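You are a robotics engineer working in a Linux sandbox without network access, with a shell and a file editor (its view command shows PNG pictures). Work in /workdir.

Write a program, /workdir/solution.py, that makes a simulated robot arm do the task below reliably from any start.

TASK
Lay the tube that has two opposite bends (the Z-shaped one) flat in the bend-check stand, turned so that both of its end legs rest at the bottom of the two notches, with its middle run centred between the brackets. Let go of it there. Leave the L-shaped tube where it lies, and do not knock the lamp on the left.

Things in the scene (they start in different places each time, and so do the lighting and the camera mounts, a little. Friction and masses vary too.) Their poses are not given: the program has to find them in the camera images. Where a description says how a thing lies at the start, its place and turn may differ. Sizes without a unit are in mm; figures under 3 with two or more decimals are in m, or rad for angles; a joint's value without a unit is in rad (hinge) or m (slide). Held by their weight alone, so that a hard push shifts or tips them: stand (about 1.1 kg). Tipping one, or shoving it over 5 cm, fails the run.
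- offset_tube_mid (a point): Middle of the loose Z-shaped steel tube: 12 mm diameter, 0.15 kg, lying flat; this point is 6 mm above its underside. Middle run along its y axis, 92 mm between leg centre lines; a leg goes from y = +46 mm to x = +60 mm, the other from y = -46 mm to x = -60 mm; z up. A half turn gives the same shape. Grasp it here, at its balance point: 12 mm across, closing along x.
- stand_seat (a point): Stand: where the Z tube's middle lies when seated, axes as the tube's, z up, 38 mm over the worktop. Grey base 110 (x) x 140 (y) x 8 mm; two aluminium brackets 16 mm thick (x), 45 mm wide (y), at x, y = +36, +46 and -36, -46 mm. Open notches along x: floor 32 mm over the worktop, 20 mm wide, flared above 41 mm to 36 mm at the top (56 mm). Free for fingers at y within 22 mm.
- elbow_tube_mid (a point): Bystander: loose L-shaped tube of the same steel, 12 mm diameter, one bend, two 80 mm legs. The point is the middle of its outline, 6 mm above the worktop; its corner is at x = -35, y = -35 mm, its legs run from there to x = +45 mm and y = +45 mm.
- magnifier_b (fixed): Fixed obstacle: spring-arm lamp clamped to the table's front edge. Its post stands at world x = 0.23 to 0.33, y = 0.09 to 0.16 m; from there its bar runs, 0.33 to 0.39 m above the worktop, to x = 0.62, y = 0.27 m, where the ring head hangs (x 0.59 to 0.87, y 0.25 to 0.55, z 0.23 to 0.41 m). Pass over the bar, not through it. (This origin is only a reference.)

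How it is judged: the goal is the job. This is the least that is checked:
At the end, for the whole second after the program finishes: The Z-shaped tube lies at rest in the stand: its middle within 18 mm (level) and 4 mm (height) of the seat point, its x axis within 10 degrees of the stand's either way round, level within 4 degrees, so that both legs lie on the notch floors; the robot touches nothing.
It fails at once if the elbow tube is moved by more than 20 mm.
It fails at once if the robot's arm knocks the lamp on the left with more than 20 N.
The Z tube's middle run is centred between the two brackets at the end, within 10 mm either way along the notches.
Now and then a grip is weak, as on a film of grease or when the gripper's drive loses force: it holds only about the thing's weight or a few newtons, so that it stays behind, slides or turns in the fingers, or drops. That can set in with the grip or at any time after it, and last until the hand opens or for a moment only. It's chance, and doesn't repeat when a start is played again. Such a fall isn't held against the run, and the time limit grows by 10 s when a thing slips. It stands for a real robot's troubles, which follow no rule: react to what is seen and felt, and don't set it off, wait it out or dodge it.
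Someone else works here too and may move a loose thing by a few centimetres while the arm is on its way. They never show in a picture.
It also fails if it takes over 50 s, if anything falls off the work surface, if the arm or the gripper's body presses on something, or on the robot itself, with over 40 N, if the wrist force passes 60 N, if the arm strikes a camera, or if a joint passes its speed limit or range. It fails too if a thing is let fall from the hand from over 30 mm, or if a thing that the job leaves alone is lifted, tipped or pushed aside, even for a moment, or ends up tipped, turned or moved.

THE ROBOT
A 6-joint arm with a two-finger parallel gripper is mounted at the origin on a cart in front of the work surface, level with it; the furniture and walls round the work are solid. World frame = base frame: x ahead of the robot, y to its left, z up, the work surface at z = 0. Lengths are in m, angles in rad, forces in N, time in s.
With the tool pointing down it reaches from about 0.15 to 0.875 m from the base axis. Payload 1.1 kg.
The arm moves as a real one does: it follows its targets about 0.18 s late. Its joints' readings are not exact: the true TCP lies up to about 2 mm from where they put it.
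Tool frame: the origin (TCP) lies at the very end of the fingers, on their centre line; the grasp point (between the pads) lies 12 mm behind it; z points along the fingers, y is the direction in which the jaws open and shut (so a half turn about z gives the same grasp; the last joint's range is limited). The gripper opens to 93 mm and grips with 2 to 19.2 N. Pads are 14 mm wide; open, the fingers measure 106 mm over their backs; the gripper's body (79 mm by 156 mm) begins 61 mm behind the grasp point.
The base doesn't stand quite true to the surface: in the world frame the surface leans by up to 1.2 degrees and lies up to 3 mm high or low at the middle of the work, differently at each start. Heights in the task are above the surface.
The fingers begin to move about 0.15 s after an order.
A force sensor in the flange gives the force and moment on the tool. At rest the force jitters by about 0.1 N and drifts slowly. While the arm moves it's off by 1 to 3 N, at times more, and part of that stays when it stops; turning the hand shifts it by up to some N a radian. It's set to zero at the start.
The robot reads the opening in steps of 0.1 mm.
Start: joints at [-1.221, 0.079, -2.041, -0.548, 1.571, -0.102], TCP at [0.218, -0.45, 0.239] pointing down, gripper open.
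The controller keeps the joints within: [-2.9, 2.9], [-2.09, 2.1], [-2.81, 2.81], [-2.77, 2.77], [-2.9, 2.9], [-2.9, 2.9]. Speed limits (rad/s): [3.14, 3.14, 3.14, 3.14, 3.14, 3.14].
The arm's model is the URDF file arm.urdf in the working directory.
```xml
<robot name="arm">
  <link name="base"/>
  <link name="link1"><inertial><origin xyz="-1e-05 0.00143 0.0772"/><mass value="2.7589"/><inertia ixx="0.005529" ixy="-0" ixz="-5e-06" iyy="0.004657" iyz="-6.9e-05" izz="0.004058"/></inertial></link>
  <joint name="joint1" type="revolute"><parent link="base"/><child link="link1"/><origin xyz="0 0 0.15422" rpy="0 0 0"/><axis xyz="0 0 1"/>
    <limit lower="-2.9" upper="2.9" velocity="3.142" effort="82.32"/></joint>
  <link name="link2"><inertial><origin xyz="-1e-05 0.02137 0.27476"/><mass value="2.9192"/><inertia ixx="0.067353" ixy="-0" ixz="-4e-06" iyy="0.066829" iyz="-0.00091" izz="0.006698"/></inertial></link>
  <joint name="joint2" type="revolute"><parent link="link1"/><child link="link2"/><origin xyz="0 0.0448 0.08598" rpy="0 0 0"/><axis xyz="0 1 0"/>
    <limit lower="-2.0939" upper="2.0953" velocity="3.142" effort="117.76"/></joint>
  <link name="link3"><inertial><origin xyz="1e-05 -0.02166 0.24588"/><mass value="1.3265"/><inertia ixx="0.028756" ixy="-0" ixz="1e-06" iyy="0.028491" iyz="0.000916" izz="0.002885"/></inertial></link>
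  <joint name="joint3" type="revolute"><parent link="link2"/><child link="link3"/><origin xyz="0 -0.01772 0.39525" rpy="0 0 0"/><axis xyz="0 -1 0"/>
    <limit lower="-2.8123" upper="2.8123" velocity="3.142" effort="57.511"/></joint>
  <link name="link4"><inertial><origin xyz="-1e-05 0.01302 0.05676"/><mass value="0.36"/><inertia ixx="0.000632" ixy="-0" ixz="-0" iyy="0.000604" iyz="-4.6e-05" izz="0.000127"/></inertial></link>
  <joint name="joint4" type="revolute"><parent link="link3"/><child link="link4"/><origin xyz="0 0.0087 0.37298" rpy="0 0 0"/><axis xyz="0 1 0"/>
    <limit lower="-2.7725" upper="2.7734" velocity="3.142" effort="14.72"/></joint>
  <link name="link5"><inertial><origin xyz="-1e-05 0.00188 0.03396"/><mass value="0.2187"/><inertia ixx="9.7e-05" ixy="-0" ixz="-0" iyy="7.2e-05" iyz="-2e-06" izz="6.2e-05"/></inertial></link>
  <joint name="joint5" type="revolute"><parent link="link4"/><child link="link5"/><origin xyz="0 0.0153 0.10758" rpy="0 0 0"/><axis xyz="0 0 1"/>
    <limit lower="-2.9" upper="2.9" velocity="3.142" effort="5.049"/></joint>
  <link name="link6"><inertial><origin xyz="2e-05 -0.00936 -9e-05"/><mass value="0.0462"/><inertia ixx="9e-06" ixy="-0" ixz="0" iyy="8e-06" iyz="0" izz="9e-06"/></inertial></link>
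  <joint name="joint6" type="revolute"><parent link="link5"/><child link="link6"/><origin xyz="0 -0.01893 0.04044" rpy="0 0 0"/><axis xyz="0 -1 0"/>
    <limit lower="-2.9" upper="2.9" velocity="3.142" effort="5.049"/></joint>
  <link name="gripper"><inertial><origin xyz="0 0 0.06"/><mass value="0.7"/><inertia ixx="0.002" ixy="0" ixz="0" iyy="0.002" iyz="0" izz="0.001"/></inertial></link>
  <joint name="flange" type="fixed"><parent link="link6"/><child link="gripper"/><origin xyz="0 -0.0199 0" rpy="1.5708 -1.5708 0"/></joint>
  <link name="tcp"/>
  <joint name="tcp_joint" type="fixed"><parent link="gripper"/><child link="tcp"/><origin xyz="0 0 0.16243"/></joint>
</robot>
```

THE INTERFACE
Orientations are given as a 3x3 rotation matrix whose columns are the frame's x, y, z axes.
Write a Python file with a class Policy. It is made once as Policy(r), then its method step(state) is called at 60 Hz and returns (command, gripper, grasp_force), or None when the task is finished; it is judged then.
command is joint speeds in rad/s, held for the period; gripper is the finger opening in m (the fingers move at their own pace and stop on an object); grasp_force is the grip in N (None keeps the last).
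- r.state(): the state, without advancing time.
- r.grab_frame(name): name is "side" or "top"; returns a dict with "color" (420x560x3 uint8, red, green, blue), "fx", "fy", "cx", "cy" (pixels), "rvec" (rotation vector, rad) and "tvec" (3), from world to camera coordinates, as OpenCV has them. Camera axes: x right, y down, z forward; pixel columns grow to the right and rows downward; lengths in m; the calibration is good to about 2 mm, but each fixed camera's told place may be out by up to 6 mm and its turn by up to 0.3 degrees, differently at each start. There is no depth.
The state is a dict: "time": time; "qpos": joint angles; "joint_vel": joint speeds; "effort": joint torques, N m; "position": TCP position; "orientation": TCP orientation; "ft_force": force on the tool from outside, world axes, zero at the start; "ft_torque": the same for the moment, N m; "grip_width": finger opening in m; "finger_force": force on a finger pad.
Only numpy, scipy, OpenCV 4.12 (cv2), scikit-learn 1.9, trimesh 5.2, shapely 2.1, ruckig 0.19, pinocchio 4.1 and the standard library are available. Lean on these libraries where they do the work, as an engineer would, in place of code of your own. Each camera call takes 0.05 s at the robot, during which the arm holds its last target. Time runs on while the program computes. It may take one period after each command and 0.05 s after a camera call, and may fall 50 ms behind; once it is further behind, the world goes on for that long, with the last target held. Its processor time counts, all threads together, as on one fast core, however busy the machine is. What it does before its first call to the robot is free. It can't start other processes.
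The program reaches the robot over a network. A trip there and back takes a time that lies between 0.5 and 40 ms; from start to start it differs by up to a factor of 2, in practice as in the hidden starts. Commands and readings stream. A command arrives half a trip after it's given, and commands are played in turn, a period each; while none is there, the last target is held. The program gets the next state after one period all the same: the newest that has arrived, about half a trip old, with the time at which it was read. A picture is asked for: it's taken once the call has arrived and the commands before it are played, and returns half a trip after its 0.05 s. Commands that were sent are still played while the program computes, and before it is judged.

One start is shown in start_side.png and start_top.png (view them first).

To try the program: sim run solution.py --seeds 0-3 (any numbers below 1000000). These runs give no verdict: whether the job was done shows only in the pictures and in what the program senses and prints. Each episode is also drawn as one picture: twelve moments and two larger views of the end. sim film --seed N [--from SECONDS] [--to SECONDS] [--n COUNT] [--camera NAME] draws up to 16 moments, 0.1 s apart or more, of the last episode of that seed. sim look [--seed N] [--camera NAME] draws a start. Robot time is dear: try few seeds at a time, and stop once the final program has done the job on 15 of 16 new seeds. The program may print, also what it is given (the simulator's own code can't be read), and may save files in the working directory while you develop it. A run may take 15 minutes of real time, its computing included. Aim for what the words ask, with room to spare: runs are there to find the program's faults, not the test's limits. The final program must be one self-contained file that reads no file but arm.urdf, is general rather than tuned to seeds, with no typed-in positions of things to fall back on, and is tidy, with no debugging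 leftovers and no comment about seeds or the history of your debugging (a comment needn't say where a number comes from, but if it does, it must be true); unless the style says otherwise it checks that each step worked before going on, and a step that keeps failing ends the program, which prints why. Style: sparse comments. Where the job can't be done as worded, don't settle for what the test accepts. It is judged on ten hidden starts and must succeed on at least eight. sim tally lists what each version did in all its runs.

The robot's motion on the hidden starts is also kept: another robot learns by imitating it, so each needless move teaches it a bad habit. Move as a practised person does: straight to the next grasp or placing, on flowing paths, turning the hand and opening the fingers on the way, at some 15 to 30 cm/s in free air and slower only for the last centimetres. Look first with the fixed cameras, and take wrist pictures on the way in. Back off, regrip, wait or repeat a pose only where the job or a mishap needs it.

View /workdir/start_side.png

View /workdir/start_top.png

```bash
cd /workdir; ls -la; cat arm.urdf | head -50; sim --help; sim run --help; sim look --help; sim film --help; nproc; python -V
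```

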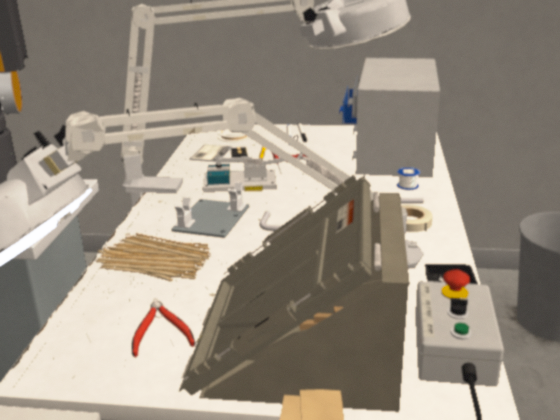

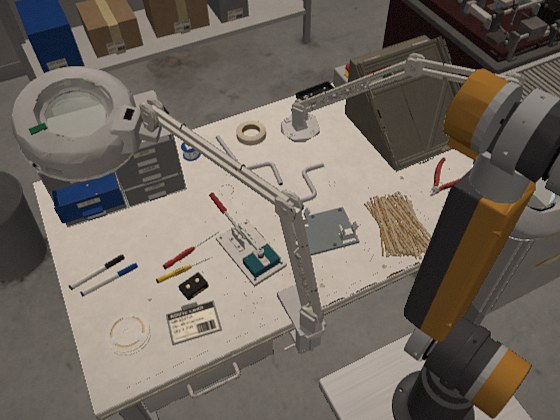

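```text
total 708
drwxr-xr-x  3 agent agent   4096 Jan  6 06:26 .
drwxr-xr-x 23 root  root    4096 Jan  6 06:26 ..
-rw-r--r--  1 agent agent   3030 Jan  1  1970 arm.urdf
drwxr-xr-x  2 agent agent   4096 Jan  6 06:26 pics
-rw-r--r--  1 agent agent 308100 Jan  1  1970 start_side.png
-rw-r--r--  1 agent agent 395080 Jan  1  1970 start_top.png
<robot name="arm">
  <link name="base"/>
  <link name="link1"><inertial><origin xyz="-1e-05 0.00143 0.0772"/><mass value="2.7589"/><inertia ixx="0.005529" ixy="-0" ixz="-5e-06" iyy="0.004657" iyz="-6.9e-05" izz="0.004058"/></inertial></link>
  <joint name="joint1" type="revolute"><parent link="base"/><child link="link1"/><origin xyz="0 0 0.15422" rpy="0 0 0"/><axis xyz="0 0 1"/>
    <limit lower="-2.9" upper="2.9" velocity="3.142" effort="82.32"/></joint>
  <link name="link2"><inertial><origin xyz="-1e-05 0.02137 0.27476"/><mass value="2.9192"/><inertia ixx="0.067353" ixy="-0" ixz="-4e-06" iyy="0.066829" iyz="-0.00091" izz="0.006698"/></inertial></link>
  <joint name="joint2" type="revolute"><parent link="link1"/><child link="link2"/><origin xyz="0 0.0448 0.08598" rpy="0 0 0"/><axis xyz="0 1 0"/>
    <limit lower="-2.0939" upper="2.0953" velocity="3.142" effort="117.76"/></joint>
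  <link name="link3"><inertial><origin xyz="1e-05 -0.02166 0.24588"/><mass value="1.3265"/><inertia ixx="0.028756" ixy="-0" ixz="1e-06" iyy="0.028491" iyz="0.000916" izz="0.002885"/></inertial></link>
  <joint name="joint3" type="revolute"><parent link="link2"/><child link="link3"/><origin xyz="0 -0.01772 0.39525" rpy="0 0 0"/><axis xyz="0 -1 0"/>
    <limit lower="-2.8123" upper="2.8123" velocity="3.142" effort="57.511"/></joint>
  <link name="link4"><inertial><origin xyz="-1e-05 0.01302 0.05676"/><mass value="0.36"/><inertia ixx="0.000632" ixy="-0" ixz="-0" iyy="0.000604" iyz="-4.6e-05" izz="0.000127"/></inertial></link>
  <joint name="joint4" type="revolute"><parent link="link3"/><child link="link4"/><origin xyz="0 0.0087 0.37298" rpy="0 0 0"/><axis xyz="0 1 0"/>
    <limit lower="-2.7725" upper="2.7734" velocity="3.142" effort="14.72"/></joint>
  <link name="link5"><inertial><origin xyz="-1e-05 0.00188 0.03396"/><mass value="0.2187"/><inertia ixx="9.7e-05" ixy="-0" ixz="-0" iyy="7.2e-05" iyz="-2e-06" izz="6.2e-05"/></inertial></link>
  <joint name="joint5" type="revolute"><parent link="link4"/><child link="link5"/><origin xyz="0 0.0153 0.10758" rpy="0 0 0"/><axis xyz="0 0 1"/>
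    <limit lower="-2.9" upper="2.9" velocity="3.142" effort="5.049"/></joint>
  <link name="link6"><inertial><origin xyz="2e-05 -0.00936 -9e-05"/><mass value="0.0462"/><inertia ixx="9e-06" ixy="-0" ixz="0" iyy="8e-06" iyz="0" izz="9e-06"/></inertial></link>
  <joint name="joint6" type="revolute"><parent link="link5"/><child link="link6"/><origin xyz="0 -0.01893 0.04044" rpy="0 0 0"/><axis xyz="0 -1 0"/>
    <limit lower="-2.9" upper="2.9" velocity="3.142" effort="5.049"/></joint>
  <link name="gripper"><inertial><origin xyz="0 0 0.06"/><mass value="0.7"/><inertia ixx="0.002" ixy="0" ixz="0" iyy="0.002" iyz="0" izz="0.001"/></inertial></link>
  <joint name="flange" type="fixed"><parent link="link6"/><child link="gripper"/><origin xyz="0 -0.0199 0" rpy="1.5708 -1.5708 0"/></joint>
  <link name="tcp"/>
  <joint name="tcp_joint" type="fixed"><parent link="gripper"/><child link="tcp"/><origin xyz="0 0 0.16243"/></joint>
</robot>usage: sim [-h] {run,look,film,tally} ...

positional arguments:
  {run,look,film,tally}

options:
  -h, --help            show this help message and exit
usage: sim run [-h] [--seeds SEEDS] [--film] program

positional arguments:
  program

options:
  -h, --help     show this help message and exit
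  --seeds SEEDS
  --film
usage: sim look [-h] [--seed SEED] [--camera CAMERA]

options:
  -h, --help       show this help message and exit
  --seed SEED
  --camera CAMERA
usage: sim film [-h] [--seed SEED] [--from START] [--to STOP] [--n N]
                [--camera CAMERA]

options:
  -h, --help       show this help message and exit
  --seed SEED
  --from START
  --to STOP
  --n N
  --camera CAMERA
4
Python 3.13.15
```

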